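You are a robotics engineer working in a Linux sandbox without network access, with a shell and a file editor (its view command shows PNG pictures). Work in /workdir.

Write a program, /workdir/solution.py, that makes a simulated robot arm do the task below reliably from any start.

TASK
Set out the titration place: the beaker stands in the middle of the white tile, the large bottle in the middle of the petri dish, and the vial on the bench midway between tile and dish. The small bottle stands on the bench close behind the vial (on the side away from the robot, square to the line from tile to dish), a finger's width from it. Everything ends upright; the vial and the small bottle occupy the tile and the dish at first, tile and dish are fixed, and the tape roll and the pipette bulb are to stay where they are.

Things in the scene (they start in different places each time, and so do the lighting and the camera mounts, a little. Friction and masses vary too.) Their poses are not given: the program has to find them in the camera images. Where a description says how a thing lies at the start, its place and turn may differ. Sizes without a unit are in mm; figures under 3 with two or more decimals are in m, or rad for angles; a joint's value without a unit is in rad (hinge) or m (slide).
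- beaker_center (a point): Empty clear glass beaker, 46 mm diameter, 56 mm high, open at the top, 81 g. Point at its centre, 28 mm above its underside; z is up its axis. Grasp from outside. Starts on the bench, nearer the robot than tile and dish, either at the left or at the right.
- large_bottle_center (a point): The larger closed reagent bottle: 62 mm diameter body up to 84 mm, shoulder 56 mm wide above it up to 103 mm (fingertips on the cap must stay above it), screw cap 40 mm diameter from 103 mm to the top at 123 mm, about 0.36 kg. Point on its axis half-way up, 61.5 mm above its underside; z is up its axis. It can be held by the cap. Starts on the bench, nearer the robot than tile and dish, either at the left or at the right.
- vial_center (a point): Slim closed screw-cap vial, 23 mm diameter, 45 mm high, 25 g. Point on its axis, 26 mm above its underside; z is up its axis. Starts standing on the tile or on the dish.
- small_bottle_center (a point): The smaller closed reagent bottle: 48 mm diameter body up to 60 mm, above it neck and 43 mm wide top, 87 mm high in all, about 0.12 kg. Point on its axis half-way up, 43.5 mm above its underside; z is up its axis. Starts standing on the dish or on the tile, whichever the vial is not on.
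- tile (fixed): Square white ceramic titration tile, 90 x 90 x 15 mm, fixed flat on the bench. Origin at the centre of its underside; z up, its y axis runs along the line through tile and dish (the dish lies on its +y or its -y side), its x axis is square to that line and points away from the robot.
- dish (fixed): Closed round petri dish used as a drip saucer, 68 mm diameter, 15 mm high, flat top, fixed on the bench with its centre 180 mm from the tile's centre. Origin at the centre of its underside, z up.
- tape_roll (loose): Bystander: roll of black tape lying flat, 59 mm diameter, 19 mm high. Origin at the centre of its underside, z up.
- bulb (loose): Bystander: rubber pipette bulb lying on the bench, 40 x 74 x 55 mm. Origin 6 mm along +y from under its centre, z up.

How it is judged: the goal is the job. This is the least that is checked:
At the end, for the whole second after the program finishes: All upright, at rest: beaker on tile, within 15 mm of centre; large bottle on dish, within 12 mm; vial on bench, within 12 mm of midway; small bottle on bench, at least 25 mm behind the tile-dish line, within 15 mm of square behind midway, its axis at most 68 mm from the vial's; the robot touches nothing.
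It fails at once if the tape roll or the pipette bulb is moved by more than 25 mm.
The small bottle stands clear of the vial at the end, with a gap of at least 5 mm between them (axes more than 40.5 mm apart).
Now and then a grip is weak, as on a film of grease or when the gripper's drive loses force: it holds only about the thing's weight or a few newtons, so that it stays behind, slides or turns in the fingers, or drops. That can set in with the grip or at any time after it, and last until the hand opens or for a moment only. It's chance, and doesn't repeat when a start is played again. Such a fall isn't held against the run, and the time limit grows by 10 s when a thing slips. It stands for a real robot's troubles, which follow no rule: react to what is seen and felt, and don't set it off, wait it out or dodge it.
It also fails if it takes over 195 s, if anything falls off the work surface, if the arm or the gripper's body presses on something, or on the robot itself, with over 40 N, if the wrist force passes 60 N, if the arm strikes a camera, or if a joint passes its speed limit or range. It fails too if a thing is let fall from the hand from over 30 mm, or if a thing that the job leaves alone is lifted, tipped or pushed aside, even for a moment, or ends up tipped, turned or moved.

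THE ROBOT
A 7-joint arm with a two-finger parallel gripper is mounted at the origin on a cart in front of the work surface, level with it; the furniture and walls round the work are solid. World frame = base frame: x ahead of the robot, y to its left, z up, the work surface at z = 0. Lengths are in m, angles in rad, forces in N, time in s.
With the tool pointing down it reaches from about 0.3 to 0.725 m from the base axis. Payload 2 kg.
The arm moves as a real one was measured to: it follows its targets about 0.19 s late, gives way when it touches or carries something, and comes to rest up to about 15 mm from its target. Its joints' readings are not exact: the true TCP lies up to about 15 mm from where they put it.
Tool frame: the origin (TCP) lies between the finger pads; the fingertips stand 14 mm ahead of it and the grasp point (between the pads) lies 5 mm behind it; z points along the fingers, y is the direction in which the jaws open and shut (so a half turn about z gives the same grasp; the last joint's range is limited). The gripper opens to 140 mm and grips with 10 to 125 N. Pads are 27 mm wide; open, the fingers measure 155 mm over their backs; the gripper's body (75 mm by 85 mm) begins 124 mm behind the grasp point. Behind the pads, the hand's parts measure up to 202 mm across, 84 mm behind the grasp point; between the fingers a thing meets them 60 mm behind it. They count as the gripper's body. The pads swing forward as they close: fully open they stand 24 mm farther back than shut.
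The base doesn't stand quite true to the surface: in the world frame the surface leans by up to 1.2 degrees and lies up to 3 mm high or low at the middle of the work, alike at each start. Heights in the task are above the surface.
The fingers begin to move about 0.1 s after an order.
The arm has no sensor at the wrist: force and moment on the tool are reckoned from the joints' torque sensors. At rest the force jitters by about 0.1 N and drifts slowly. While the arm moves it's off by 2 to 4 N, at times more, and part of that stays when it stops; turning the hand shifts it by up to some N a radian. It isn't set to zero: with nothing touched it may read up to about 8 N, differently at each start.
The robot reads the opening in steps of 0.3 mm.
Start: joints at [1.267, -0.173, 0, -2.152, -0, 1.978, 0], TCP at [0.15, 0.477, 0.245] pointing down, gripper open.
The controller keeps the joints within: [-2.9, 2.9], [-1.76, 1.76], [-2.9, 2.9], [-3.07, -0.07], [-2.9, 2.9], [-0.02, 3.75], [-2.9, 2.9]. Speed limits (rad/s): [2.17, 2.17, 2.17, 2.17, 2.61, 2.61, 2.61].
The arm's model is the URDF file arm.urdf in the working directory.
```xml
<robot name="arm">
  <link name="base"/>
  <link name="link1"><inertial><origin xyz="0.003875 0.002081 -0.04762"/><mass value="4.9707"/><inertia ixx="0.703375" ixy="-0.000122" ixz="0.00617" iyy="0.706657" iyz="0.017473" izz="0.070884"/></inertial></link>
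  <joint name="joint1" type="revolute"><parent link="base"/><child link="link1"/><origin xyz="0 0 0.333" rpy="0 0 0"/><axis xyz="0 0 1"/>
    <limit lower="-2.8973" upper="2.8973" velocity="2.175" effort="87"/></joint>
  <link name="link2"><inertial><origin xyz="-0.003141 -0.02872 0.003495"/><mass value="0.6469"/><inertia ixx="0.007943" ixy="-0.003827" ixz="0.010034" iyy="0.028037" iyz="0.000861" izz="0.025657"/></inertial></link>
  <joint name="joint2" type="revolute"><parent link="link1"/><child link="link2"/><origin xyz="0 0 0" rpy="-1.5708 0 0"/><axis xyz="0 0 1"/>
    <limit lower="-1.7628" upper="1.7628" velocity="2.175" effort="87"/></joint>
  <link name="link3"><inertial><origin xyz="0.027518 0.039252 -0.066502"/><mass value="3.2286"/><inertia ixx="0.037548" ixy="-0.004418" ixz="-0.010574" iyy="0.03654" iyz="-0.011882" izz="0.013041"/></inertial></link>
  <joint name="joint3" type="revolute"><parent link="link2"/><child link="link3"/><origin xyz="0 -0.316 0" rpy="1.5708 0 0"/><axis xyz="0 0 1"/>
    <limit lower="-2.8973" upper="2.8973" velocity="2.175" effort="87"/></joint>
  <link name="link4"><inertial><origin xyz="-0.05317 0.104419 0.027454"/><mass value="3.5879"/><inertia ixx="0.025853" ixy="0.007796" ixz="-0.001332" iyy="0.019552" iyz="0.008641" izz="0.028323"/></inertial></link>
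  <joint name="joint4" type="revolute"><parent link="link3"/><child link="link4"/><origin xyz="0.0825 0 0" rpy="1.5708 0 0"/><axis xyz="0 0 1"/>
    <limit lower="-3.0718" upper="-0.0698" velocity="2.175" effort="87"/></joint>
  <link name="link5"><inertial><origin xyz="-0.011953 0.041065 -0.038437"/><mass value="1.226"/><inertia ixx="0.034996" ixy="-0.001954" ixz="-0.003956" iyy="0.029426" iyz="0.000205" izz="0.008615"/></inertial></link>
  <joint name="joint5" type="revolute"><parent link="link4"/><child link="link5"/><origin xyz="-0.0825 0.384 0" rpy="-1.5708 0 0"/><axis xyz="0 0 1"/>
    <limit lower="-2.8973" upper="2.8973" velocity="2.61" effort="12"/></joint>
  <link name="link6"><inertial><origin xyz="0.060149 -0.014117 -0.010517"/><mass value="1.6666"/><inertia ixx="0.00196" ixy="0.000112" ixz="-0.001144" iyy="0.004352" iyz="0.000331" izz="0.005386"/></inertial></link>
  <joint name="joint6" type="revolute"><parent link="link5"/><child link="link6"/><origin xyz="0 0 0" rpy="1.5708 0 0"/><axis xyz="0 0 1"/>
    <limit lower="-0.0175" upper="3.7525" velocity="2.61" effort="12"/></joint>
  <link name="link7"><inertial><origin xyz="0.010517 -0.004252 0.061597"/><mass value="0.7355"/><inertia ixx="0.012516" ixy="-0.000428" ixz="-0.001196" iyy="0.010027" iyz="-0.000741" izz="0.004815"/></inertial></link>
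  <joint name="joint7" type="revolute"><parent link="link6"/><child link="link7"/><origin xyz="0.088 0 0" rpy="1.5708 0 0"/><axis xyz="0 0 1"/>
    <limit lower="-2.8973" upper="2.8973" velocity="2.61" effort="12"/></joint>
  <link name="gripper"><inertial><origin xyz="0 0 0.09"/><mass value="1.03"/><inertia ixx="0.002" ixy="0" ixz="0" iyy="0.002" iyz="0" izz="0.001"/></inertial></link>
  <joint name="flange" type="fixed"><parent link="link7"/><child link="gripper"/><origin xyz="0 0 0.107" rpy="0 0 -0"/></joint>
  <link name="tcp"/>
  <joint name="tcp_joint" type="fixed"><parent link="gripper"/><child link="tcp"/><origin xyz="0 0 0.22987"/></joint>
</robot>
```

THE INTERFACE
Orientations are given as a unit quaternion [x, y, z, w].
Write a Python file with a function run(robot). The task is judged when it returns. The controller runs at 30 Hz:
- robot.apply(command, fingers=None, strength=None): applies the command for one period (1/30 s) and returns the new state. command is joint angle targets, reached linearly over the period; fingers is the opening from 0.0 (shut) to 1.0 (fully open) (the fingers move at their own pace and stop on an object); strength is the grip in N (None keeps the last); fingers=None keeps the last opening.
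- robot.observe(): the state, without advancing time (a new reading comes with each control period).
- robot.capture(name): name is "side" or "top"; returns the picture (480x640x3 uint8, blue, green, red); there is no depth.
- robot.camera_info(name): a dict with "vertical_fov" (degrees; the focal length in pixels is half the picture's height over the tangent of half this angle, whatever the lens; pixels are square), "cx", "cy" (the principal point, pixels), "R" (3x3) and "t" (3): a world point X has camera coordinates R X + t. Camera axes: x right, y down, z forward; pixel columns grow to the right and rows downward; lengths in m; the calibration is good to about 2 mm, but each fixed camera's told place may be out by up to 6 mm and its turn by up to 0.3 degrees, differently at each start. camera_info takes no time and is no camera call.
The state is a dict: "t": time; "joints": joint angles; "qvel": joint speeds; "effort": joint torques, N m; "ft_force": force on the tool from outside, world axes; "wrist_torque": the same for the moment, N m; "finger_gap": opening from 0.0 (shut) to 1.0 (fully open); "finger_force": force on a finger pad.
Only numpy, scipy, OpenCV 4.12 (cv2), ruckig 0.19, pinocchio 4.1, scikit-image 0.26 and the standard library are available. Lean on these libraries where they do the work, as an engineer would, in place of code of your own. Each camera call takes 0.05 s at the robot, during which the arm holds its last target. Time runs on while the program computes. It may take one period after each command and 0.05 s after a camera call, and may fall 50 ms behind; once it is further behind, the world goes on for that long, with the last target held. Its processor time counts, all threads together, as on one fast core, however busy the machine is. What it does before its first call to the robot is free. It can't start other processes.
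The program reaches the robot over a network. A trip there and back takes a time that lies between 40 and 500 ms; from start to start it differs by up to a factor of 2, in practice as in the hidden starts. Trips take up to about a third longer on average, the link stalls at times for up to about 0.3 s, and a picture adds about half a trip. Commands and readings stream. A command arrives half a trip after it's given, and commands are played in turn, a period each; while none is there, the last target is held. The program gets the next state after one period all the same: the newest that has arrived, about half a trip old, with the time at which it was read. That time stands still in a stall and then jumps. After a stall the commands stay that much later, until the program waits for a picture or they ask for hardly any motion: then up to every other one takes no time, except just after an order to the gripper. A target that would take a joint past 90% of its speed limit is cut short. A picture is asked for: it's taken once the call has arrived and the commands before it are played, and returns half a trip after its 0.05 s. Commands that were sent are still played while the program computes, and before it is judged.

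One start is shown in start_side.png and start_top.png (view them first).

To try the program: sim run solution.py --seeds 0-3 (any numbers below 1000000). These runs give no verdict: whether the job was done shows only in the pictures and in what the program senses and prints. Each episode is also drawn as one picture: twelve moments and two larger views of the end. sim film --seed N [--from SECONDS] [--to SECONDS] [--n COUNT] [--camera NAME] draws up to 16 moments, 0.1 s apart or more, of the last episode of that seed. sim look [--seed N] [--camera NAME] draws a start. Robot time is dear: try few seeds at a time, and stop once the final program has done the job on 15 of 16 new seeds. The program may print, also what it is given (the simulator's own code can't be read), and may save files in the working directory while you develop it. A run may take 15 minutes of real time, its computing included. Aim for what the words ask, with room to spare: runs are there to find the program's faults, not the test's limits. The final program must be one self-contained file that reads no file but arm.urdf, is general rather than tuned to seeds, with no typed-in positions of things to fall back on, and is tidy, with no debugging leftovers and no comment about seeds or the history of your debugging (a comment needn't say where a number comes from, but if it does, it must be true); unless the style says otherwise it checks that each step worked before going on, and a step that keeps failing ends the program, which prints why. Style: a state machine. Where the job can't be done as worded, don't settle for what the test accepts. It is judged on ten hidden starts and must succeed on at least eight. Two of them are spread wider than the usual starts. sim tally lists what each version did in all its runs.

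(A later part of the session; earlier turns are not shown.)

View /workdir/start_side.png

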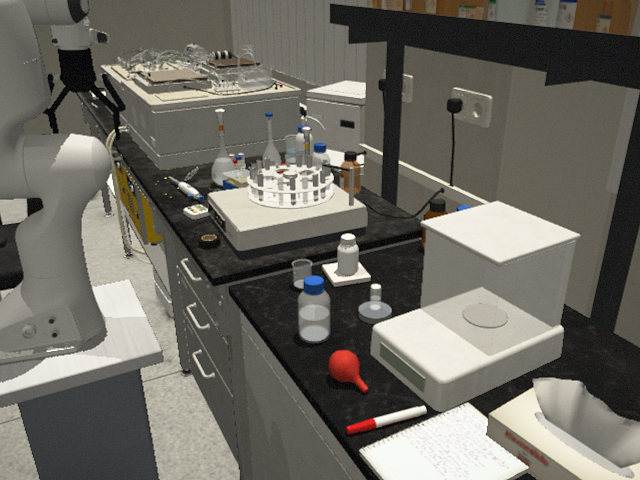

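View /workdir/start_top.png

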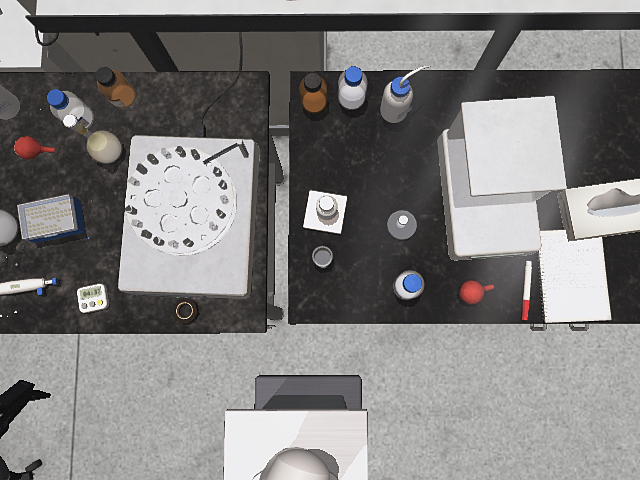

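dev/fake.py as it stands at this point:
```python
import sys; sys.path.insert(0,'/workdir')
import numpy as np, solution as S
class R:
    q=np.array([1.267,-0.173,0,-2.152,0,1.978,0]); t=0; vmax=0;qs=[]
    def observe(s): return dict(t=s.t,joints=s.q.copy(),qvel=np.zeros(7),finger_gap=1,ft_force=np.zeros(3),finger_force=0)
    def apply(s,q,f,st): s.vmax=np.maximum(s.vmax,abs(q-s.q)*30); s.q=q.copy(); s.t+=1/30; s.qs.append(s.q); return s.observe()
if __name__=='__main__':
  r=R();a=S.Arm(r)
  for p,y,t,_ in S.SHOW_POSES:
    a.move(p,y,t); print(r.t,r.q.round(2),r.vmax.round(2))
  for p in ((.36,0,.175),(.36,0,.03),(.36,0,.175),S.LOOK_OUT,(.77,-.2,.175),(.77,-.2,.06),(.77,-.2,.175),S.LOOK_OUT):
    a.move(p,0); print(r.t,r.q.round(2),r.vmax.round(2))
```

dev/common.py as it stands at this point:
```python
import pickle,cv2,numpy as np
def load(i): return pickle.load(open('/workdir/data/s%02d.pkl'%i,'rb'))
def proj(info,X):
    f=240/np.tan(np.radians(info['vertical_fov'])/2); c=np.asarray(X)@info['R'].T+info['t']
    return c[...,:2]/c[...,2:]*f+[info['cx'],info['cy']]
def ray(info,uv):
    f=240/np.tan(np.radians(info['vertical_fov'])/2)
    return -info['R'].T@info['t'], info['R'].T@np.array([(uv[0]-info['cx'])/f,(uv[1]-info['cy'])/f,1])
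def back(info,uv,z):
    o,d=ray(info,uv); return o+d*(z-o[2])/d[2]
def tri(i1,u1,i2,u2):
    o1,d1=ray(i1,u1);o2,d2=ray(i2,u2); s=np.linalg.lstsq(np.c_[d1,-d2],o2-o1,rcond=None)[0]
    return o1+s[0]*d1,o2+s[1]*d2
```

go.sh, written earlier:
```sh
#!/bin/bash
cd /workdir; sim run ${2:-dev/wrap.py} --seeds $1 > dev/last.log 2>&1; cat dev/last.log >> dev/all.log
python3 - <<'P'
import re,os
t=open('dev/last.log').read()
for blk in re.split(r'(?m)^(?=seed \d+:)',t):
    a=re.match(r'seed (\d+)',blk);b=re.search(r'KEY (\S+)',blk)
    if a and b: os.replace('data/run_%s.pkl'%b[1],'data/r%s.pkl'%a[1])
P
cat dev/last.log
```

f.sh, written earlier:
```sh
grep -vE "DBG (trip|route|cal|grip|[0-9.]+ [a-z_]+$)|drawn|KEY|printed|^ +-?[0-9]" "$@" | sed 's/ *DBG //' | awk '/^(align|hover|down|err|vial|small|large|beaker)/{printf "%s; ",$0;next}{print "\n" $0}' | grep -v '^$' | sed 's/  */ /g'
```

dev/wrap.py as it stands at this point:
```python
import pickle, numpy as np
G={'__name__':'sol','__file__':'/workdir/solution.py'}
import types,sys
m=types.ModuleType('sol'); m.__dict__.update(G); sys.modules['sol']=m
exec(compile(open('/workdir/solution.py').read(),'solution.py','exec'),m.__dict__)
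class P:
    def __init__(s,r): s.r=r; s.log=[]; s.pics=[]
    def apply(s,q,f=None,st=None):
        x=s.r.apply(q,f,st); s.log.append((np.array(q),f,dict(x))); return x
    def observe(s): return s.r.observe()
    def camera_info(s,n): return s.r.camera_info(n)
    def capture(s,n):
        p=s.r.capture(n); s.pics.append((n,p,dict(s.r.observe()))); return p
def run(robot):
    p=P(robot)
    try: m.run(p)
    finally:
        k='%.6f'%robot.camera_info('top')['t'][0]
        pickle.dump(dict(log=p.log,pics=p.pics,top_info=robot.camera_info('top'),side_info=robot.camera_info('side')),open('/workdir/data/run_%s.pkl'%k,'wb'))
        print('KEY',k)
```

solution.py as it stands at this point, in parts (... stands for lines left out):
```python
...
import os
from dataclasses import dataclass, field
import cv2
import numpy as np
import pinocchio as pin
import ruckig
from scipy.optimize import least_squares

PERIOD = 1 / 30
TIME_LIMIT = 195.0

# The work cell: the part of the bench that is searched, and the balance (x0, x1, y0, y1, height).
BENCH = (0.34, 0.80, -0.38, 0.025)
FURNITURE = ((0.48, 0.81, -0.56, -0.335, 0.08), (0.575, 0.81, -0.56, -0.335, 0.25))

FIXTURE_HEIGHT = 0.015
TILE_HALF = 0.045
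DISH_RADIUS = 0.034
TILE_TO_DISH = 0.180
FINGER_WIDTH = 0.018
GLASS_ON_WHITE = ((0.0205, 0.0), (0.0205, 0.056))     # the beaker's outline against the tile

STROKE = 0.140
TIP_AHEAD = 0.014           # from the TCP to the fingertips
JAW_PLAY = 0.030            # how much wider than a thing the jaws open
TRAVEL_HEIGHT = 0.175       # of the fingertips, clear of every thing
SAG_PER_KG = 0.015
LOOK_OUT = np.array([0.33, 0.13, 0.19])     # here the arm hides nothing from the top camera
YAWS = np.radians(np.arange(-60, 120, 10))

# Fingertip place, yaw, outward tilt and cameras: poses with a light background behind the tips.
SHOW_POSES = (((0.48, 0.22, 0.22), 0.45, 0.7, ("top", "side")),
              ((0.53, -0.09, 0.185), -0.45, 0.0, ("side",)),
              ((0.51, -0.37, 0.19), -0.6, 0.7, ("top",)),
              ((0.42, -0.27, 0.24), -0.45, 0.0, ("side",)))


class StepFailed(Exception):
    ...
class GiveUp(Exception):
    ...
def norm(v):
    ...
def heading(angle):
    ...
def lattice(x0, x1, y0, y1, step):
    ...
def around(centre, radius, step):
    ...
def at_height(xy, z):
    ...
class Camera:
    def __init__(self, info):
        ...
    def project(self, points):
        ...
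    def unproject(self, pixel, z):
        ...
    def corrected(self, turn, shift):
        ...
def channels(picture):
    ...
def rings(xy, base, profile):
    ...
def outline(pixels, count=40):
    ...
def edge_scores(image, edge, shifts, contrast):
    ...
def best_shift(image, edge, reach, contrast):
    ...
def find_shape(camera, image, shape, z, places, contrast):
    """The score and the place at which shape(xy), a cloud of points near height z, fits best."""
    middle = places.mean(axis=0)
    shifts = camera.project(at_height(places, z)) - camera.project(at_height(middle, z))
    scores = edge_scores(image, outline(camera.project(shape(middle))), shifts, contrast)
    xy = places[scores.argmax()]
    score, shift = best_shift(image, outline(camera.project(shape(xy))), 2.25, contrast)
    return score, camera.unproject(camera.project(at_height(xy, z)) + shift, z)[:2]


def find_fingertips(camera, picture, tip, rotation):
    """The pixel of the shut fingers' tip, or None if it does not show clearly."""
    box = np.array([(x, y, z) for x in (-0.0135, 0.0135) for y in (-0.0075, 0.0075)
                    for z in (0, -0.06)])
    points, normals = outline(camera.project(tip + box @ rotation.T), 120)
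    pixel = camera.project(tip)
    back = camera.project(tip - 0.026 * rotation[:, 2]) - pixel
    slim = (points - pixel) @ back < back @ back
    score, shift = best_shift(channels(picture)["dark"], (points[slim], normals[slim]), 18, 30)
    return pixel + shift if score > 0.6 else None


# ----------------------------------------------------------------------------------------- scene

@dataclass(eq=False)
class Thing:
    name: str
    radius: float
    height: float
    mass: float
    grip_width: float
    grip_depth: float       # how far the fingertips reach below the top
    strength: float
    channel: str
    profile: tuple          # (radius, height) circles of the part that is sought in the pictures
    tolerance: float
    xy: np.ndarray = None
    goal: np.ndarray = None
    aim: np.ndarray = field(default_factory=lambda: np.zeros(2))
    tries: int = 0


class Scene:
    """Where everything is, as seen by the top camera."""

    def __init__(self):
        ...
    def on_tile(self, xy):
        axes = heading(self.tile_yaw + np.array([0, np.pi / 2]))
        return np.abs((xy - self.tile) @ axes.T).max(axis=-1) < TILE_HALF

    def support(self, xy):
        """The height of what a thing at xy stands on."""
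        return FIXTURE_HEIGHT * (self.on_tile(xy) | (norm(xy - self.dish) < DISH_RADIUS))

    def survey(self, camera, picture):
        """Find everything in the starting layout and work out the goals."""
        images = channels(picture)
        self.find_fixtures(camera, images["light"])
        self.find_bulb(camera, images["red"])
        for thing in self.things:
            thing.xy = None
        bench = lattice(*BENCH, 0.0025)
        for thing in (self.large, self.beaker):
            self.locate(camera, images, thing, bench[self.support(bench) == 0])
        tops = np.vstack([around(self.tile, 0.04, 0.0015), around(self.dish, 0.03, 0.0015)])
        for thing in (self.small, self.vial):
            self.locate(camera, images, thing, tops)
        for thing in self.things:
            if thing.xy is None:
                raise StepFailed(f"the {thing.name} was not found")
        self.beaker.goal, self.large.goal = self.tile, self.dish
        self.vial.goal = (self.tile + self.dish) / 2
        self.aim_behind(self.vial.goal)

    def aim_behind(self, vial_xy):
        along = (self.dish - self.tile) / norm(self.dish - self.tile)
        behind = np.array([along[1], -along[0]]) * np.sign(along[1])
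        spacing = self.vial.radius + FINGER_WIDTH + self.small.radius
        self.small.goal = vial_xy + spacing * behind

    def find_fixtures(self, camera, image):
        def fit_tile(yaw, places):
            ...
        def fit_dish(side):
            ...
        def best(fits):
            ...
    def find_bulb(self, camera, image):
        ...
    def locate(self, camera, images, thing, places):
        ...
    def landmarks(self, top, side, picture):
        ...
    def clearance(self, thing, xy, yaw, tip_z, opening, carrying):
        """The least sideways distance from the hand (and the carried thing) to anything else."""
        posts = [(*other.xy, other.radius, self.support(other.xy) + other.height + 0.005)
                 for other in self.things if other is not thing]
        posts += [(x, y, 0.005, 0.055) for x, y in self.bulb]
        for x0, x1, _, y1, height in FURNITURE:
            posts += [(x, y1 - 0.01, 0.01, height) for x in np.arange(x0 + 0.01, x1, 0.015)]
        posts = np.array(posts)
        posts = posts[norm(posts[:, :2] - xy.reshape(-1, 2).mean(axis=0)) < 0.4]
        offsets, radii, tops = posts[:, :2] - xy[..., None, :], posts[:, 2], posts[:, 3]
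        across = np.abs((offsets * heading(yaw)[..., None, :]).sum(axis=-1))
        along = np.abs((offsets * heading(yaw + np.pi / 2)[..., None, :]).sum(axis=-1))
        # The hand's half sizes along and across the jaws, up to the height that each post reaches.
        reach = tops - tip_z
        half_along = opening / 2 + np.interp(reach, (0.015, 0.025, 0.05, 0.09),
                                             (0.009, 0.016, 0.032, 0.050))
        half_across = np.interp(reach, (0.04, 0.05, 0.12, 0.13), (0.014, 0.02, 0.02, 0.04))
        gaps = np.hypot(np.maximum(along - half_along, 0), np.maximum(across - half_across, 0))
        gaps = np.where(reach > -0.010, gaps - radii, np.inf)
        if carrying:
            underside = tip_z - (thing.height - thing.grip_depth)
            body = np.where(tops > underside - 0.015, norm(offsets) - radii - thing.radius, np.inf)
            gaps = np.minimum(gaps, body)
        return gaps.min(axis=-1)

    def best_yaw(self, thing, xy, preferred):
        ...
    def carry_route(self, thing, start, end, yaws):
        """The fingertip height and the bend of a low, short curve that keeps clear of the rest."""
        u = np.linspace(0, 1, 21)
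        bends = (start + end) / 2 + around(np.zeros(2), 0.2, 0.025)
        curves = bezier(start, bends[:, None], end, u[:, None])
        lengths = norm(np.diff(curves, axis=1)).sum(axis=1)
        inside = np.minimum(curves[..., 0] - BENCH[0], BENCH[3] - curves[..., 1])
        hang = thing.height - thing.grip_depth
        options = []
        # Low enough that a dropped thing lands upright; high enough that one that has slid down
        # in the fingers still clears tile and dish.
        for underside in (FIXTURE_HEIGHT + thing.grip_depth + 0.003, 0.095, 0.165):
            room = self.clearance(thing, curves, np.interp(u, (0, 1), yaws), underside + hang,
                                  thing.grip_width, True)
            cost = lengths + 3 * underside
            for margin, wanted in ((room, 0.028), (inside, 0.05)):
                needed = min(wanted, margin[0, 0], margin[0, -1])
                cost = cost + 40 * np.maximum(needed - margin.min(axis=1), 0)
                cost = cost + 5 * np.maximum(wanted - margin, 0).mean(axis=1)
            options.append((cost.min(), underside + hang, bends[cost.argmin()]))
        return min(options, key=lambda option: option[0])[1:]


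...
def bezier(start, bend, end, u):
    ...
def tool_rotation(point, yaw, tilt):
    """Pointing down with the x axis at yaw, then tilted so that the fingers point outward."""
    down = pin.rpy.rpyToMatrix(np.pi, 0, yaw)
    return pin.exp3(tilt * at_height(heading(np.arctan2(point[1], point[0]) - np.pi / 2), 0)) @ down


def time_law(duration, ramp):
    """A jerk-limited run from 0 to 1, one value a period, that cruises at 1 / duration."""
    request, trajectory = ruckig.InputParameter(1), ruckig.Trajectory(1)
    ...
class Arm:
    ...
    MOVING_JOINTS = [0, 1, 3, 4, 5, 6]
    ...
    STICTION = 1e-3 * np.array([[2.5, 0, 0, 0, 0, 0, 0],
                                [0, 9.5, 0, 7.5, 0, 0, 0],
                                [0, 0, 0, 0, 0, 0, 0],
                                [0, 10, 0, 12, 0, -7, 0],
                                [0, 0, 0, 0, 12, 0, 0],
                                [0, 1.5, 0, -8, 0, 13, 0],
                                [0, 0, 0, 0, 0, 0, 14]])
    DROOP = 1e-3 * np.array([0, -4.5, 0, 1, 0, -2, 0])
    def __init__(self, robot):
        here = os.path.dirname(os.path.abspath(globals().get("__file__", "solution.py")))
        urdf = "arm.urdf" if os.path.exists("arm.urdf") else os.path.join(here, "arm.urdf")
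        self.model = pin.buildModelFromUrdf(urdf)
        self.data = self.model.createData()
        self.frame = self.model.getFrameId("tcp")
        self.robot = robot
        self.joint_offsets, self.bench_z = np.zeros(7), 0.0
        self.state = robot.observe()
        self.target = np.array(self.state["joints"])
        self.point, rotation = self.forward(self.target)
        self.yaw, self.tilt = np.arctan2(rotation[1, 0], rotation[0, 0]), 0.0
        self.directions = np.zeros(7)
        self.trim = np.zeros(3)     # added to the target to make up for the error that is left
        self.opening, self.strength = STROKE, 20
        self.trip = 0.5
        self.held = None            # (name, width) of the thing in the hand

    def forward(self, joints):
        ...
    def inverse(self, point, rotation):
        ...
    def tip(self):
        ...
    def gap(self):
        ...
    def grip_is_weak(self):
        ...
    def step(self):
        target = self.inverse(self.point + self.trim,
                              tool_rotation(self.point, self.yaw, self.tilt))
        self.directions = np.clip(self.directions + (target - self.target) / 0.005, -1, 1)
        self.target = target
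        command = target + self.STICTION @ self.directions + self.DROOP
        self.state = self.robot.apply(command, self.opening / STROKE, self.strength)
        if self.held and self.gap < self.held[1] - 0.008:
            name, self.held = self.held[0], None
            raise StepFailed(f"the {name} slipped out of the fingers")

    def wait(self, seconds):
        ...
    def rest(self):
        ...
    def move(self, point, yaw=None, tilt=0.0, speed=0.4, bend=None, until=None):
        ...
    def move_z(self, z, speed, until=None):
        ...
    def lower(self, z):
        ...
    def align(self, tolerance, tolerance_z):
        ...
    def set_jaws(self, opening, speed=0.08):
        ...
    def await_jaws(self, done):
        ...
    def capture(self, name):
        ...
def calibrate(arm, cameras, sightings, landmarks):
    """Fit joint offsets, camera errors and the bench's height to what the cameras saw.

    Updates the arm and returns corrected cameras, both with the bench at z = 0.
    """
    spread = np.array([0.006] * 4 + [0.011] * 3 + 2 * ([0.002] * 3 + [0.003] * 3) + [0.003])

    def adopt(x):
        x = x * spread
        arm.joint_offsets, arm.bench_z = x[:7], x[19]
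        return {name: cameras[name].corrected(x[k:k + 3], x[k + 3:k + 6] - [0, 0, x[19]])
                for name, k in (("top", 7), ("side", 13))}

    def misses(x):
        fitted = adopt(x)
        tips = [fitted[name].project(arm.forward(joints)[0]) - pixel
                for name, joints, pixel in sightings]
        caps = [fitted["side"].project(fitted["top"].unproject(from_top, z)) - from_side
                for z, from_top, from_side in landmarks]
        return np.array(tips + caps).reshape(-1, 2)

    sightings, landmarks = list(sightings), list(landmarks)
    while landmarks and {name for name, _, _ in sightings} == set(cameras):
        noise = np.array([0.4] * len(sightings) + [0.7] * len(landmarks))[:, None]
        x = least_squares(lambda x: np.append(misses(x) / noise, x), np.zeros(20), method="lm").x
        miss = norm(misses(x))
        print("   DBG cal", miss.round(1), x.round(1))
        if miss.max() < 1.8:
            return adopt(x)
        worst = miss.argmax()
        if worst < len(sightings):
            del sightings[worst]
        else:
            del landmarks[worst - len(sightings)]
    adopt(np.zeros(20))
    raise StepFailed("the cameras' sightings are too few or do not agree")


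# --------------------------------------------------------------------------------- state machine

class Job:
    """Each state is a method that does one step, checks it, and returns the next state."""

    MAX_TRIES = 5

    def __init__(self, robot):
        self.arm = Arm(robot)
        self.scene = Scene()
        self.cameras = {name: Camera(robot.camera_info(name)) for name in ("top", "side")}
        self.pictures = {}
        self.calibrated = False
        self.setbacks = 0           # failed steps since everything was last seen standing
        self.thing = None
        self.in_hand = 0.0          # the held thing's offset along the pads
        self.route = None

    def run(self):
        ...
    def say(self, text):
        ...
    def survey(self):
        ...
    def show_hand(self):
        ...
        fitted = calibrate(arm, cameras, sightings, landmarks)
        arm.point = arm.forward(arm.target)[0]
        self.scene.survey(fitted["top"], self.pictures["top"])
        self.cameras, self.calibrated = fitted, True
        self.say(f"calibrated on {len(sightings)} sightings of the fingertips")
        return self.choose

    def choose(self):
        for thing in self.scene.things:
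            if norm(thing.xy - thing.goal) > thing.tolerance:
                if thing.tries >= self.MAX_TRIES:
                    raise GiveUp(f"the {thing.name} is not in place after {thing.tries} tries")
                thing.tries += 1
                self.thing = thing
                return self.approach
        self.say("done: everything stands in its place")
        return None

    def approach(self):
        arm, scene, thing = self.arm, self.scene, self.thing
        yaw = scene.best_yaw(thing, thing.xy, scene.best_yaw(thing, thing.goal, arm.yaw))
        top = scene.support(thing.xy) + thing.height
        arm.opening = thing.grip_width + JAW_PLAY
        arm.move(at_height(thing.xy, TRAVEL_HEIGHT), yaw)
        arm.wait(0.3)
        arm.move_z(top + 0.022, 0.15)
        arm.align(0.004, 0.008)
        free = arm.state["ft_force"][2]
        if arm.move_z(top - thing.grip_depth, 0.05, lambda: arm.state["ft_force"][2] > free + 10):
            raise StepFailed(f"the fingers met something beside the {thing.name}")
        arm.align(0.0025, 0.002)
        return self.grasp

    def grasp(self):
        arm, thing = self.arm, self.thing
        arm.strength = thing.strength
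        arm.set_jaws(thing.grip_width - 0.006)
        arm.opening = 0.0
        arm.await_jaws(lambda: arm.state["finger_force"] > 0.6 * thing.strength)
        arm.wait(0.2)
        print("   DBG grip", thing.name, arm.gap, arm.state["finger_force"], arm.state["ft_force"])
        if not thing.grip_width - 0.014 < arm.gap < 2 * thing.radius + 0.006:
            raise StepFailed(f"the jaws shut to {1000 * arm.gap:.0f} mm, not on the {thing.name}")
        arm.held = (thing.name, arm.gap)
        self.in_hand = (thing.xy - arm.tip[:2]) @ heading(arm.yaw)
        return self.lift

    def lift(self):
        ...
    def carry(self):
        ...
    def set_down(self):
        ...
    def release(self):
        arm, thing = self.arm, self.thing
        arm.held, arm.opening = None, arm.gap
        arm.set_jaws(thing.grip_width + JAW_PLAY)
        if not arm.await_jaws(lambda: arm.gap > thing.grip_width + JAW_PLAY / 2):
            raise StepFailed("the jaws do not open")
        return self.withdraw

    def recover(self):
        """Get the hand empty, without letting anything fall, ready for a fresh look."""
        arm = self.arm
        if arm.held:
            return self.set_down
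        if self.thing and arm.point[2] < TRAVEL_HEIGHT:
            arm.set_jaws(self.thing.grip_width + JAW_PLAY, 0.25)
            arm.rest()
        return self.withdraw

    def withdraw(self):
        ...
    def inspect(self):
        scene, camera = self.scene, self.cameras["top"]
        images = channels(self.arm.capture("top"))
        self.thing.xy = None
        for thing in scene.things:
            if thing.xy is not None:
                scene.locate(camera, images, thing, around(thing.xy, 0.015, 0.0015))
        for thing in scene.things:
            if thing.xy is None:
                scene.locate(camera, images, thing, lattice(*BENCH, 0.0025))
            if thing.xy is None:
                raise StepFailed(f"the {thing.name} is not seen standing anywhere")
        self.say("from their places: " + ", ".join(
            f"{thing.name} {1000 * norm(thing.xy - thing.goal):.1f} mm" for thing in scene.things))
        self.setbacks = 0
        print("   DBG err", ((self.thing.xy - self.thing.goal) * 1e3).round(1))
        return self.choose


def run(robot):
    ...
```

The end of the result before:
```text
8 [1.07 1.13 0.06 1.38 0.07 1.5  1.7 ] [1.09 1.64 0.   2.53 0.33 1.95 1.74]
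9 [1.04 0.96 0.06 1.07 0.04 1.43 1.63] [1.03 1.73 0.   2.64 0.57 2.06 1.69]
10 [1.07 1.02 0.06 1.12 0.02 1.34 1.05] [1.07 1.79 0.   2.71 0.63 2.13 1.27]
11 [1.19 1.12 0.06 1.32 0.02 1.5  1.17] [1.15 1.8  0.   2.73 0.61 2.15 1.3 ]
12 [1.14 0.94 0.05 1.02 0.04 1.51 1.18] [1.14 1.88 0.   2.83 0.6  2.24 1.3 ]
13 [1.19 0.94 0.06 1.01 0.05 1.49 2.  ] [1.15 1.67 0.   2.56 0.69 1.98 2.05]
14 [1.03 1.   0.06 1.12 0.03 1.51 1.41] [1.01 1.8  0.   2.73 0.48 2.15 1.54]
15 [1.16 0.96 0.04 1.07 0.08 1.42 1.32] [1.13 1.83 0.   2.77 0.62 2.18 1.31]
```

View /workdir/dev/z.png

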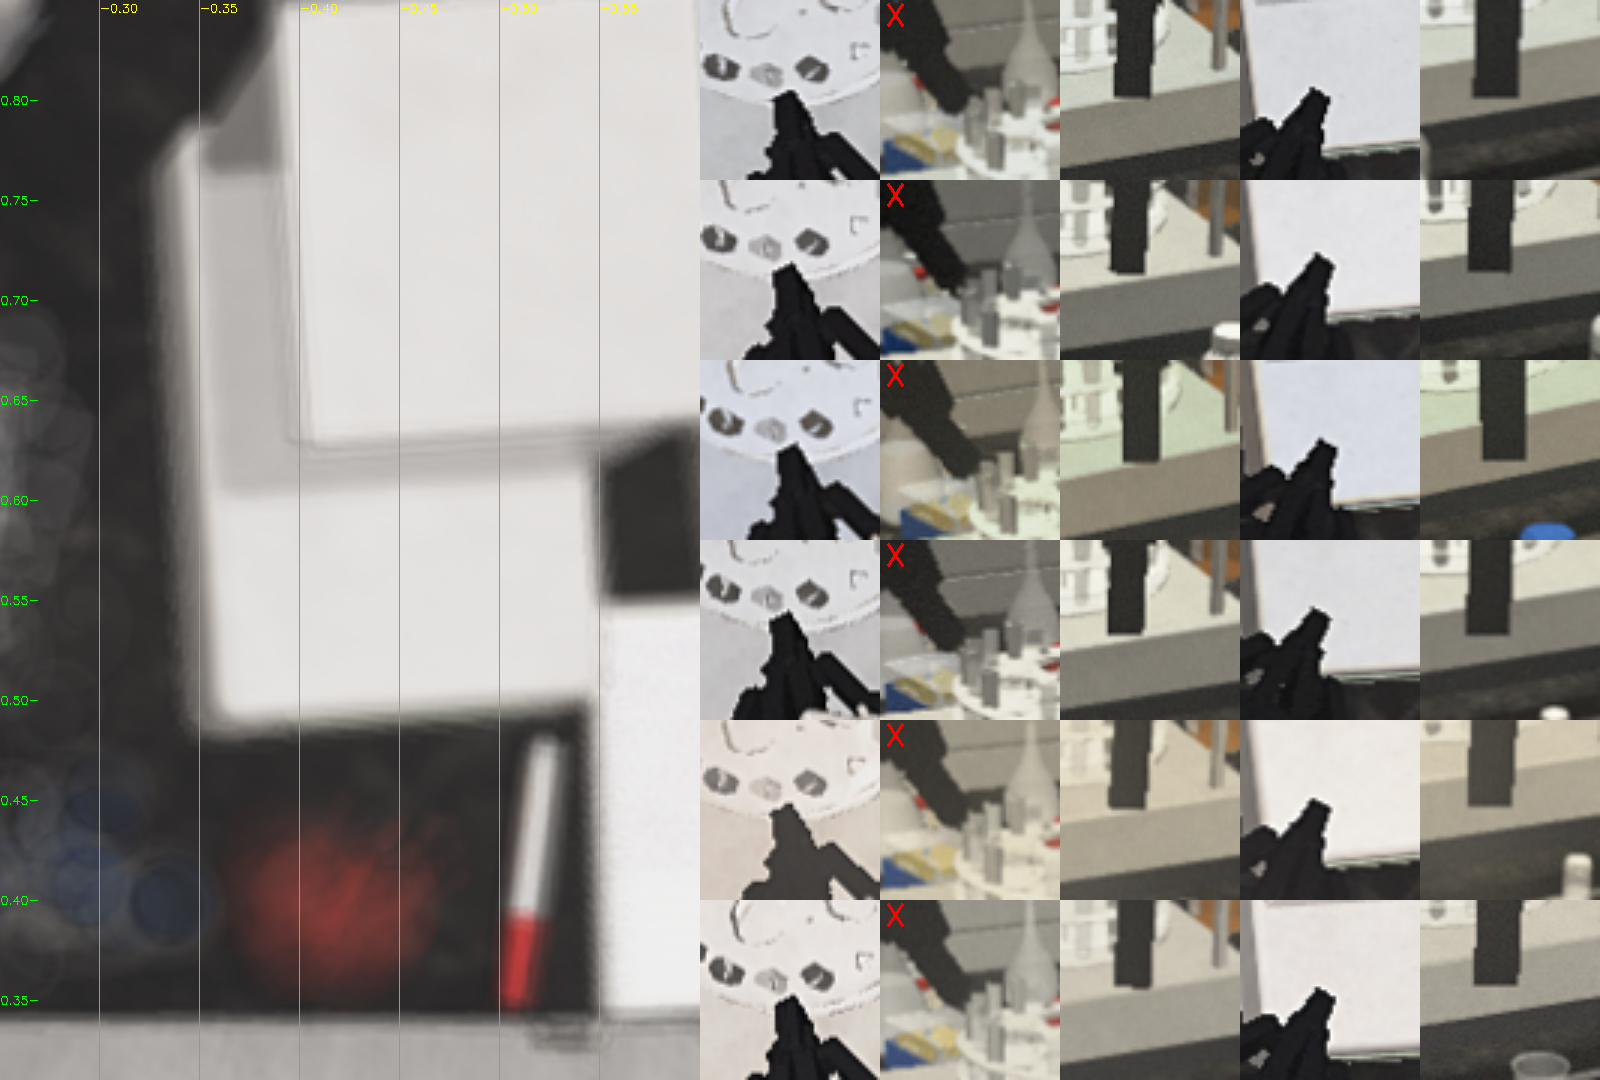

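```bash
cd /workdir; python3 - <<'E'
s=open('solution.py').read()
def rep(a,b):
    global s
    assert s.count(a)==1,(a,s.count(a)); s=s.replace(a,b)
rep('''# The work cell: the part of the bench that is searched, and the balance (x0, x1, y0, y1, height).
BENCH = (0.34, 0.80, -0.38, 0.025)
FURNITURE = ((0.48, 0.81, -0.56, -0.335, 0.08), (0.575, 0.81, -0.56, -0.335, 0.25))
''','''# The fixed work cell: the part of the bench that is searched (x0, x1, y0, y1), and the sides of
# the balance and of its glass case that face the work (from, to, height).
BENCH = (0.34, 0.80, -0.46, 0.025)
WALLS = (((0.493, -0.55), (0.481, -0.347), 0.08),
         ((0.481, -0.347), (0.78, -0.326), 0.08),
         ((0.582, -0.347), (0.78, -0.335), 0.25))
''')
rep('''        for x0, x1, _, y1, height in FURNITURE:
            posts += [(x, y1 - 0.01, 0.01, height) for x in np.arange(x0 + 0.01, x1, 0.015)]
''','''        for start, end, height in WALLS:
            posts += [(x, y, 0.002, height) for x, y in np.linspace(start, end, 20)]
''')
rep("TIME_LIMIT = 195.0\n","TIME_LIMIT = 195.0\nSLIP_ALLOWANCE = 10.0       # added to the time limit when a thing slips\n")
rep("normals[slim]), 18, 30)\n    return pixel + shift if score > 0.6 else None","normals[slim]), 18, 18)\n    return pixel + shift if score > 0.62 else None")
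rep('''    scores = edge_scores(image, outline(camera.project(shape(middle))), shifts, contrast)
''','''    edge = outline(camera.project(shape(middle)))
    scores = np.concatenate([edge_scores(image, edge, shifts[k:k + REMAP_ROWS], contrast)
                             for k in range(0, len(shifts), REMAP_ROWS)])
''')
rep("STROKE = 0.140","REMAP_ROWS = 30000          # cv2.remap takes fewer than 2 ** 15 rows\n\nSTROKE = 0.140")
rep('''        self.aim_behind(self.vial.goal)

    def aim_behind(self, vial_xy):
''','''        self.set_small_goal(self.vial.goal)

    def set_small_goal(self, vial_xy):
        """Square behind midway, a finger's width farther back than a vial at vial_xy."""
''')
rep("self.small.goal = vial_xy + spacing * behind","self.small.goal = self.vial.goal + (spacing + (vial_xy - self.vial.goal) @ behind) * behind")
rep("thing.grip_depth + 0.003, 0.095","thing.grip_depth + 0.006, 0.095")
rep('''        inside = np.minimum(curves[..., 0] - BENCH[0], BENCH[3] - curves[..., 1])
''','''        inside = np.min([curves[..., 0] - BENCH[0], BENCH[3] - curves[..., 1],
                         WRIST_REACH + WRIST_OFFSET + 0.02 - norm(curves)], axis=0)
''')
rep("SAG_PER_KG = 0.015\n","""SAG_PER_KG = 0.015
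WRIST_REACH = 0.70          # from the shoulder, short of a straight elbow
WRIST_OFFSET = 0.088        # from the wrist out to the tool's axis
WRIST_TO_TIP = 0.351
SHOULDER_HEIGHT = 0.333
""")
rep('''    """Pointing down with the x axis at yaw, then tilted so that the fingers point outward."""
''','''    """Pointing down with the x axis at yaw, then tilted so that the fingers point outward.

    Beyond the reach of an upright hand it tilts as far as is needed.
    """
    rise = point[2] + WRIST_TO_TIP - SHOULDER_HEIGHT
    reach = np.sqrt(WRIST_REACH ** 2 - rise ** 2) + WRIST_OFFSET
    tilt = max(tilt, (norm(point[:2]) - reach) / WRIST_TO_TIP)
''')
rep('''        command = target + self.STICTION @ self.directions + self.DROOP
        self.state = self.robot.apply(command, self.opening / STROKE, self.strength)
        if self.held and self.gap < self.held[1] - 0.008:
            name, self.held = self.held[0], None
''','''        self.push += np.clip(self.STICTION @ self.directions + self.DROOP - self.push, -0.01, 0.01)
        command = target + self.push
        haste = np.abs(command - self.command) / (0.75 * self.model.velocityLimit * PERIOD)
        for self.command in np.linspace(self.command, command, int(haste.max()) + 2)[1:]:
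            self.state = self.robot.apply(self.command, self.opening / STROKE, self.strength)
        if self.held and self.gap < EMPTY_GAP:
            name, self.held = self.held, None
            self.slips += 1
''')
rep("        self.directions = np.zeros(7)\n","        self.command = self.target.copy()\n        self.directions, self.push = np.zeros(7), np.zeros(7)\n")
rep("        self.held = None            # (name, width) of the thing in the hand\n","        self.held = None            # the name of the thing in the hand\n        self.slips = 0\n")
rep("JAW_PLAY =","EMPTY_GAP = 0.010           # jaws shut further than this hold nothing\nJAW_PLAY =")
rep("arm.held = (thing.name, arm.gap)","arm.held = thing.name")
rep("if not thing.grip_width - 0.014 < arm.gap","if not 0.7 * thing.grip_width < arm.gap")
rep("if self.thing and arm.point[2] < TRAVEL_HEIGHT:","if self.thing and arm.gap > EMPTY_GAP:")
a=s.index("    def choose(self)"); b=s.index("    def approach(self)")
s=s[:a]+'''    def choose(self):
        scene, arm = self.scene, self.arm
        if scene.vial.in_place:
            scene.set_small_goal(scene.vial.xy)
        waiting = [thing for thing in scene.things if not thing.in_place]
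        if not waiting:
            self.say("done: everything stands in its place")
            return None
        ready = [thing for thing in waiting
                 if thing.tries < self.MAX_TRIES and scene.goal_is_free(thing)]
        names = ", ".join(thing.name for thing in waiting)
        if not ready:
            raise GiveUp(f"tried too often or blocked, and still out of place: {names}")
        if arm.state["t"] + self.MOVE_TIME > TIME_LIMIT + SLIP_ALLOWANCE * arm.slips:
            raise GiveUp(f"no time is left, and still out of place: {names}")
        self.thing = ready[0]
        self.thing.tries += 1
        return self.approach

'''+s[b:]
rep("    MAX_TRIES = 5\n","    MAX_TRIES = 6\n    MOVE_TIME = 19.0            # to move one thing\n")
rep("    tries: int = 0\n","""    tries: int = 0

    @property
    def in_place(self):
        return norm(self.xy - self.goal) <= self.tolerance
""")
rep("    def survey(self, camera, picture):",'''    def goal_is_free(self, thing):
        return all(norm(other.xy - thing.goal) > other.radius + thing.radius + 0.005
                   for other in self.things if other is not thing)

    def survey(self, camera, picture):''')
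rep("        arm.held, arm.opening = None, arm.gap\n","        self.left_at = arm.tip[:2] + self.in_hand * heading(arm.yaw)\n        arm.held, arm.opening = None, arm.gap\n")
rep("        self.route = None\n","        self.route = None\n        self.left_at = None         # where the arm reckons it has put the thing down\n")
rep("        self.setbacks = 0\n        print","""        if self.left_at is not None and norm(self.left_at - self.thing.xy) < 0.015:
            self.thing.aim = self.left_at - self.thing.xy
        self.setbacks, self.left_at = 0, None
        print""")
rep("    aim: np.ndarray = field(default_factory=lambda: np.zeros(2))\n","    aim: np.ndarray = field(default_factory=lambda: np.zeros(2))    # makes up for the last miss\n")
open('solution.py','w').write(s)

w=open('dev/wrap.py').read()
w=w.replace("        x=s.r.apply(q,f,st)","""        fr=sys._getframe(1); names=[]
        while fr: names.append(fr.f_code.co_name); loc=fr.f_locals if fr.f_code.co_name=='carry' else locals().get('loc'); fr=fr.f_back
        if 'carry' in names:
            th=loc['self'].thing
            s.n+=1
            if th.name not in s.done and s.n==s.at: s.done.add(th.name); s.open=7; s.w=th.grip_width+.008; print('INJECT',th.name,s.n,loc['self'].arm.point.round(3))
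        elif s.n or s.at is None: s.n=0; s.at=int(s.rng.integers(8,45))
        if s.open: s.open-=1; f=s.w/.14
        x=s.r.apply(q,f,st)""").replace("s.pics=[]","s.pics=[]; s.n=0; s.at=None; s.open=0; s.done=set(); s.rng=np.random.default_rng()")
open('dev/inject.py','w').write(w)
E
cd dev; python3 fake.py; cd ..; dev/go.sh 20-21 dev/inject.py | dev/f.sh | sed 's/\(align\|hover\)[^;]*; //g'
```

```text
1.5666666666666682 [ 0.43 -0.55  0.   -2.92  0.    3.08 -0.01] [0.85 0.86 0.   1.03 0.04 1.27 0.19]
2.9333333333333327 [-0.17 -0.01  0.   -2.08 -0.    2.06  0.3 ] [0.85 0.91 0.   1.13 0.04 1.27 0.34]
4.2999999999999945 [-0.63 -0.14  0.   -2.64  0.    3.21 -0.04] [0.85 0.91 0.   1.13 0.04 1.42 0.41]
5.666666666666656 [-0.57 -0.17  0.   -2.11 -0.    1.93 -0.14] [0.85 0.91 0.   1.13 0.04 1.54 0.41]
6.866666666666652 [ 0.   -0.6   0.   -2.69 -0.    2.1   0.01] [0.9  0.91 0.   1.13 0.04 1.54 0.41]
7.733333333333316 [ 0.   -0.27  0.   -2.85 -0.    2.59  0.01] [0.9  0.91 0.   1.13 0.04 1.54 0.41]
8.59999999999998 [ 0.   -0.58  0.   -2.65 -0.    2.06  0.01] [0.9  0.91 0.   1.13 0.04 1.54 0.41]
9.43333333333331 [ 0.38 -0.6   0.   -2.62 -0.    2.01  0.39] [0.92 0.91 0.   1.13 0.04 1.54 0.92]
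11.633333333333303 [-0.26  0.78  0.   -0.97 -0.    1.86 -0.27] [0.92 1.12 0.   1.57 0.04 1.54 0.92]
12.4333333333333 [-0.26  0.96  0.   -0.92 -0.    1.93 -0.27] [0.92 1.12 0.   1.57 0.04 1.54 0.92]
13.233333333333297 [-0.26  0.76  0.   -0.98 -0.    1.83 -0.27] [0.92 1.12 0.   1.57 0.04 1.54 0.92]
15.43333333333329 [ 0.38 -0.63  0.   -2.66 -0.    2.03  0.39] [0.92 1.12 0.   1.57 0.04 1.54 0.92]
seed 20: ran (118.72 s, 2.6 s of it while the program computed)
 peaks (forces smoothed over 0.04 s; joint_speed as a share of its limit): {'wrist_N': 7.73, 'joint_speed': 0.54}
large bottle 0.22; beaker 0.16; small bottle 0.13; vial 0.18; large bottle 0.22; beaker 0.16; small bottle 0.13; vial 0.18; 
 [ 14.6 s] calibrated on 5 sightings of the fingertips

 INJECT vial 16 [ 0.543 -0.226 0.066]
 [ 23.9 s] carry: the vial slipped out of the fingers
small bottle 0.14; large bottle 0.21; beaker 0.15; vial 0.0; 
 [ 27.2 s] inspect: the vial is not seen standing anywhere
small bottle 0.14; large bottle 0.21; beaker 0.15; vial 0.01; 
 [ 28.6 s] from their places: vial 44.4 mm, small bottle 103.6 mm, large bottle 224.7 mm, beaker 229.1 mm
err [28.3 34.2]; 
 [ 36.6 s] grasp: the jaws shut to 0 mm, not on the vial
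small bottle 0.14; large bottle 0.21; beaker 0.15; vial 0.01; 
 [ 40.0 s] from their places: vial 44.3 mm, small bottle 103.6 mm, large bottle 224.7 mm, beaker 229.1 mm
err [28.1 34.3]; 
 [ 48.1 s] grasp: the jaws shut to 0 mm, not on the vial
small bottle 0.14; large bottle 0.21; beaker 0.15; vial 0.01; 
 [ 51.6 s] from their places: vial 44.1 mm, small bottle 103.6 mm, large bottle 224.7 mm, beaker 229.1 mm
err [28. 34.]; 
 [ 59.7 s] grasp: the jaws shut to 0 mm, not on the vial
small bottle 0.14; large bottle 0.21; beaker 0.15; vial 0.0; 
 [ 63.1 s] from their places: vial 12.1 mm, small bottle 103.6 mm, large bottle 224.7 mm, beaker 229.1 mm
err [11.5 4. ]; 
 [ 71.2 s] grasp: the jaws shut to 0 mm, not on the vial
small bottle 0.14; large bottle 0.21; beaker 0.15; vial 0.02; 
 [ 74.6 s] from their places: vial 44.1 mm, small bottle 103.6 mm, large bottle 224.7 mm, beaker 229.1 mm
err [28. 34.]; 
 [ 82.9 s] grasp: the jaws shut to 0 mm, not on the vial
small bottle 0.14; large bottle 0.21; beaker 0.15; vial 0.01; 
 [ 86.5 s] from their places: vial 44.1 mm, small bottle 103.6 mm, large bottle 224.7 mm, beaker 229.1 mm
err [28. 34.]; 
 [ 93.5 s] lift: the grip on the small bottle has gone weak
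down [ 0.0028 -0.0024 0.0066] 0.0026; vial 0.01; large bottle 0.21; beaker 0.15; small bottle 0.17; 
 [ 98.5 s] from their places: vial 44.1 mm, small bottle 104.1 mm, large bottle 224.7 mm, beaker 229.1 mm
err [-56.1 87.6]; 
 INJECT small bottle 24 [ 0.609 -0.117 0.108]
 [108.0 s] carry: the small bottle slipped out of the fingers
vial 0.01; large bottle 0.21; beaker 0.15; small bottle 0.0; 
 [111.1 s] inspect: the small bottle is not seen standing anywhere
vial 0.01; large bottle 0.21; beaker 0.15; small bottle 0.0; 
 [112.5 s] inspect: the small bottle is not seen standing anywhere
vial 0.01; large bottle 0.21; beaker 0.15; small bottle 0.0; 
 [114.0 s] inspect: the small bottle is not seen standing anywhere
vial 0.01; large bottle 0.21; beaker 0.15; small bottle 0.0; 
 [115.5 s] inspect: the small bottle is not seen standing anywhere
vial 0.01; large bottle 0.21; beaker 0.15; small bottle 0.0; 
 [117.0 s] inspect: the small bottle is not seen standing anywhere
 [117.0 s] giving up: steps keep failing, last: the small bottle is not seen standing anywhere
seed 21: ran (60.83 s, 1.96 s of it while the program computed)
 peaks (forces smoothed over 0.04 s; joint_speed as a share of its limit): {'wrist_N': 2.18, 'joint_speed': 0.58}
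large bottle 0.21; beaker 0.19; small bottle 0.17; vial 0.2; large bottle 0.21; beaker 0.19; small bottle 0.17; vial 0.19; 
 [ 12.9 s] calibrated on 5 sightings of the fingertips

 INJECT vial 20 [ 0.645 -0.171 0.066]
 [ 23.6 s] carry: the vial slipped out of the fingers
small bottle 0.18; large bottle 0.21; beaker 0.19; vial 0.0; 
 [ 26.8 s] inspect: the vial is not seen standing anywhere
small bottle 0.18; large bottle 0.21; beaker 0.19; vial 0.0; 
 [ 28.1 s] inspect: the vial is not seen standing anywhere
small bottle 0.18; large bottle 0.21; beaker 0.19; vial 0.0; 
 [ 29.5 s] inspect: the vial is not seen standing anywhere
small bottle 0.18; large bottle 0.21; beaker 0.19; vial 0.0; 
 [ 30.9 s] from their places: vial 38.7 mm, small bottle 103.1 mm, large bottle 276.4 mm, beaker 250.7 mm
err [-13.5 -36.3]; 
 [ 39.0 s] grasp: the jaws shut to 0 mm, not on the vial
small bottle 0.18; large bottle 0.21; beaker 0.19; vial 0.0; 
 [ 42.4 s] from their places: vial 38.7 mm, small bottle 103.1 mm, large bottle 276.4 mm, beaker 250.7 mm
err [-13.3 -36.3]; 
 [ 50.6 s] grasp: the jaws shut to 0 mm, not on the vial
small bottle 0.18; large bottle 0.21; beaker 0.19; vial 0.0; 
 [ 54.1 s] inspect: the vial is not seen standing anywhere
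small bottle 0.18; large bottle 0.21; beaker 0.19; vial 0.0; 
 [ 55.4 s] inspect: the vial is not seen standing anywhere
small bottle 0.18; large bottle 0.21; beaker 0.19; vial 0.0; 
 [ 56.7 s] inspect: the vial is not seen standing anywhere
small bottle 0.18; large bottle 0.21; beaker 0.19; vial 0.0; 
 [ 58.0 s] inspect: the vial is not seen standing anywhere
small bottle 0.18; large bottle 0.21; beaker 0.19; vial 0.0; 
 [ 59.2 s] inspect: the vial is not seen standing anywhere
 [ 59.2 s] giving up: steps keep failing, last: the vial is not seen standing anywhere
2 run
```

```bash
cd /workdir/dev; python3 - <<'E'
from common import *
L=[]
for s in (20,21):
    d=pickle.load(open('../data/r%d.pkl'%s,'rb')); L.append(cv2.resize(d['pics'][-1][1][130:280,290:450],None,fx=5,fy=5,interpolation=cv2.INTER_NEAREST))
cv2.imwrite('z.png',np.hstack(L))
E
cd ..; sim film --seed 21 --from 22.9 --to 24.4 --n 16 --camera side
```

View /workdir/dev/z.png

```text
picture: /workdir/pics/part_0_21.png
```

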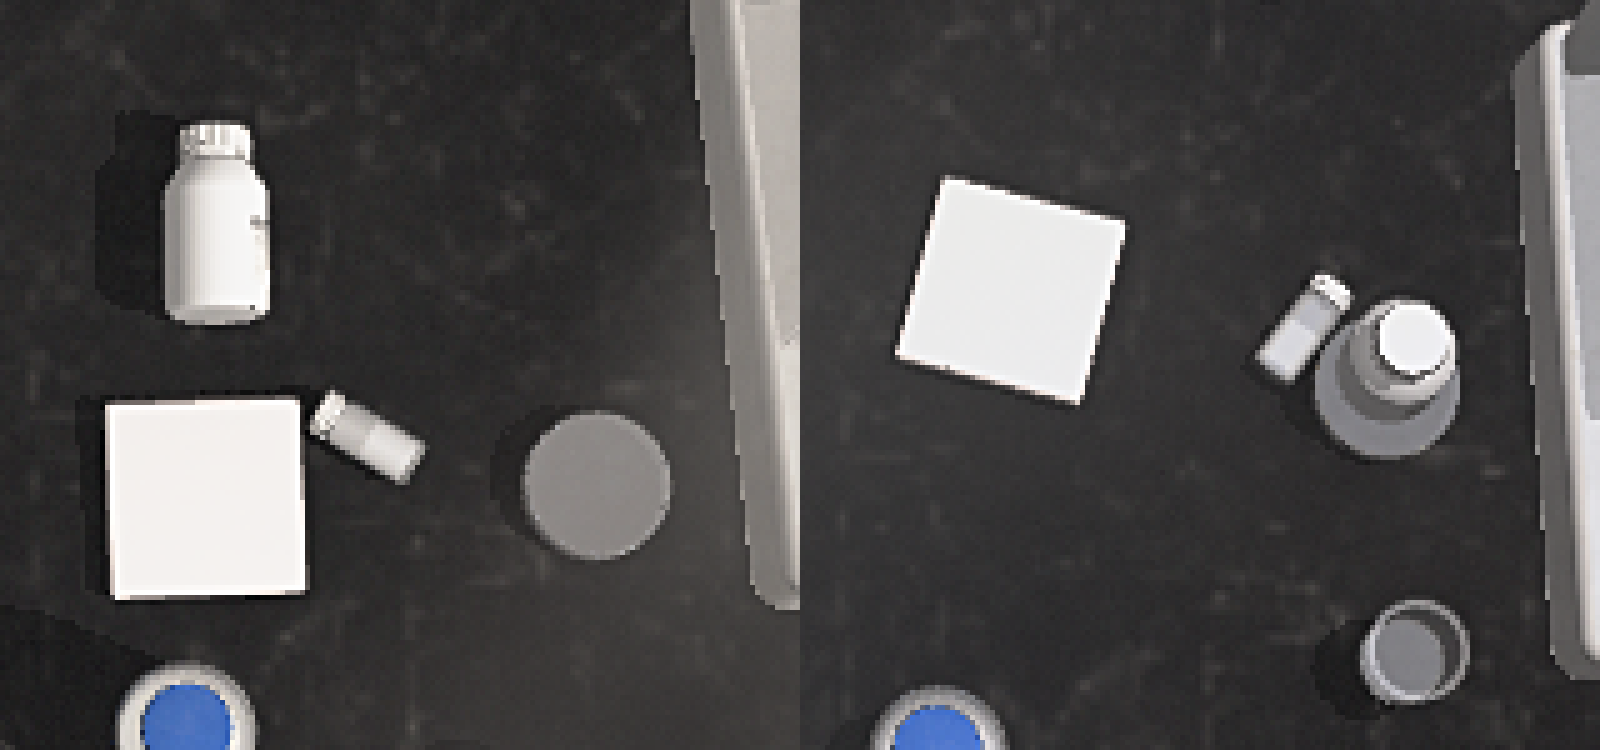

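```bash
cd /workdir/dev; python3 - <<'E'
from common import *
for s in range(16):
    L=pickle.load(open('../data/r%d.pkl'%s,'rb'))['log']
    T=np.array([l[2]['t'] for l in L]);F=np.array([l[2]['finger_force'] for l in L]);G=np.array([l[2]['finger_gap'] for l in L])*140;C=np.array([l[1] for l in L])
    e=np.diff(np.r_[0,(C==0)&(T>16),0].astype(int))
    for a,b in zip(np.nonzero(e>0)[0],np.nonzero(e<0)[0]):
        k=np.nonzero(F[a:b]>.8)[0]
        if not len(k): continue
        i=a+k[0]; w=np.nonzero((F[i+4:b]<15)|(abs(G[i+4:b]-G[min(i+5,b)])>1.2))[0]
        if len(w): print(s,'grip %.1f held %.1f onset %.1f dur %.1f'%(T[i],T[b-1]-T[i],T[i+4+w[0]]-T[i],len(w)/30),F[i:b:4][:14].round(),G[i+5].round(),G[b-1].round())
E
cat > ikt.py <<'E'
from fake import *
import pinocchio as pin
np.set_printoptions(linewidth=200,suppress=True)
for off in (90,110,130,-90,-110,-130):
  for r in (.42,.5,.6,.68):
    rb=R();a=S.Arm(rb);az=-.25;p=np.r_[r*S.heading(az),.02];d=az+np.radians(off)
    y0=(d+np.pi/2-az)%np.pi-np.pi/2+az if 0 else (d if off>0 else d+np.pi)-(np.pi if 0 else 0)
    out=[]
    try:
      a.move((p[0],p[1],.175),y0-np.pi*(abs(off)>200)); a.move(p); ax=np.r_[S.heading(d+np.pi/2),0]
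      for t,sp in [(t,0) for t in np.linspace(0,np.pi/4,10)]+[(np.pi/4,s) for s in np.linspace(0,np.pi,20)]:
        a.target=a.inverse(p,pin.exp3(t*ax)@pin.rpy.rpyToMatrix(np.pi,0,y0-sp)); out.append(a.target)
      print(off,r,out[9].round(2),out[-1][6].round(2))
    except S.GiveUp as e: print(off,r,'fail',len(out),a.target.round(2))
E
python3 ikt.py
```

```text
0 grip 96.7 held 12.1 onset 2.6 dur 0.1 [ 2. 30. 30. 30. 30. 30. 30. 30. 30. 30. 30. 30. 30. 30.] 43.0 43.0
1 grip 20.0 held 1.7 onset 0.3 dur 1.4 [ 7. 25.  4.  1.  1.  1.  1.  1.  1.  1.  1.  1.  1.] 21.0 11.0
1 grip 32.1 held 8.8 onset 2.3 dur 0.0 [21. 25. 25. 25. 25. 25. 25. 25. 25. 25. 25. 25. 25. 25.] 21.0 20.0
2 grip 42.7 held 1.3 onset 1.1 dur 0.2 [10. 40. 23. 24. 24. 24. 24. 24. 24. 24.] 36.0 16.0
2 grip 73.3 held 1.5 onset 1.5 dur 0.0 [15. 59. 59. 59. 52. 50. 50. 50. 50. 46. 34.] 35.0 4.0
4 grip 22.8 held 6.3 onset 0.3 dur 6.0 [22. 24. 10.  1.  1.  1.  1.  1.  1.  1.  1.  1.  1.  1.] 21.0 23.0
8 grip 40.2 held 2.3 onset 0.3 dur 2.0 [18. 39. 10. 10. 10. 10. 10. 10. 10. 10. 10. 10. 10. 10.] 36.0 37.0
9 grip 36.6 held 1.2 onset 0.1 dur 1.1 [39. 12.  3.  3.  3.  3.  3.  3.  3.] 37.0 40.0
9 grip 47.6 held 1.3 onset 0.3 dur 1.0 [ 4. 35.  5.  5.  5.  5.  5.  5.  5.] 36.0 39.0
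90 0.42 [ 0.23  0.27  0.   -2.36 -0.78  2.04 -0.51] 2.63
90 0.5 [ 0.16  0.42  0.   -2.12 -0.79  2.   -0.61] 2.53
90 0.6 [ 0.11  0.64  0.   -1.75 -0.78  1.93 -0.75] 2.39
90 0.68 [ 0.08  0.86  0.   -1.38 -0.76  1.83 -0.88] 2.26
110 0.42 [ 0.24  0.12  0.   -2.6  -1.07  2.22 -0.54] 2.6
110 0.5 [ 0.16  0.27  0.   -2.38 -1.08  2.21 -0.64] 2.5
110 0.6 [ 0.1   0.46  0.   -2.07 -1.05  2.19 -0.78] 2.36
110 0.68 [ 0.06  0.63  0.   -1.78 -1.01  2.15 -0.91] 2.23
130 0.42 [ 0.18 -0.03  0.   -2.8  -1.46  2.38 -0.53] 2.62
130 0.5 [ 0.09  0.13  0.   -2.59 -1.48  2.41 -0.61] 2.53
130 0.6 [ 0.02  0.32  0.   -2.31 -1.43  2.43 -0.76] 2.38
130 0.68 [-0.02  0.48  0.   -2.06 -1.35  2.44 -0.9 ] 2.24
-90 0.42 [-0.73  0.27  0.   -2.36  0.78  2.04 -2.63] 0.51
-90 0.5 [-0.66  0.42  0.   -2.12  0.79  2.   -2.53] 0.61
-90 0.6 [-0.61  0.64  0.   -1.75  0.78  1.93 -2.39] 0.75
-90 0.68 [-0.58  0.86  0.   -1.38  0.76  1.83 -2.26] 0.88
-110 0.42 [-0.74  0.12  0.   -2.6   1.07  2.22 -2.6 ] 0.54
-110 0.5 [-0.66  0.27  0.   -2.38  1.08  2.21 -2.5 ] 0.64
-110 0.6 [-0.6   0.46  0.   -2.07  1.05  2.19 -2.36] 0.78
-110 0.68 [-0.56  0.63  0.   -1.78  1.01  2.15 -2.23] 0.91
-130 0.42 [-0.68 -0.03  0.   -2.8   1.46  2.38 -2.62] 0.52
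-130 0.5 [-0.59  0.13  0.   -2.59  1.48  2.41 -2.53] 0.61
-130 0.6 [-0.52  0.32  0.   -2.31  1.43  2.43 -2.38] 0.76
-130 0.68 [-0.48  0.48  0.   -2.06  1.35  2.44 -2.24] 0.9
```

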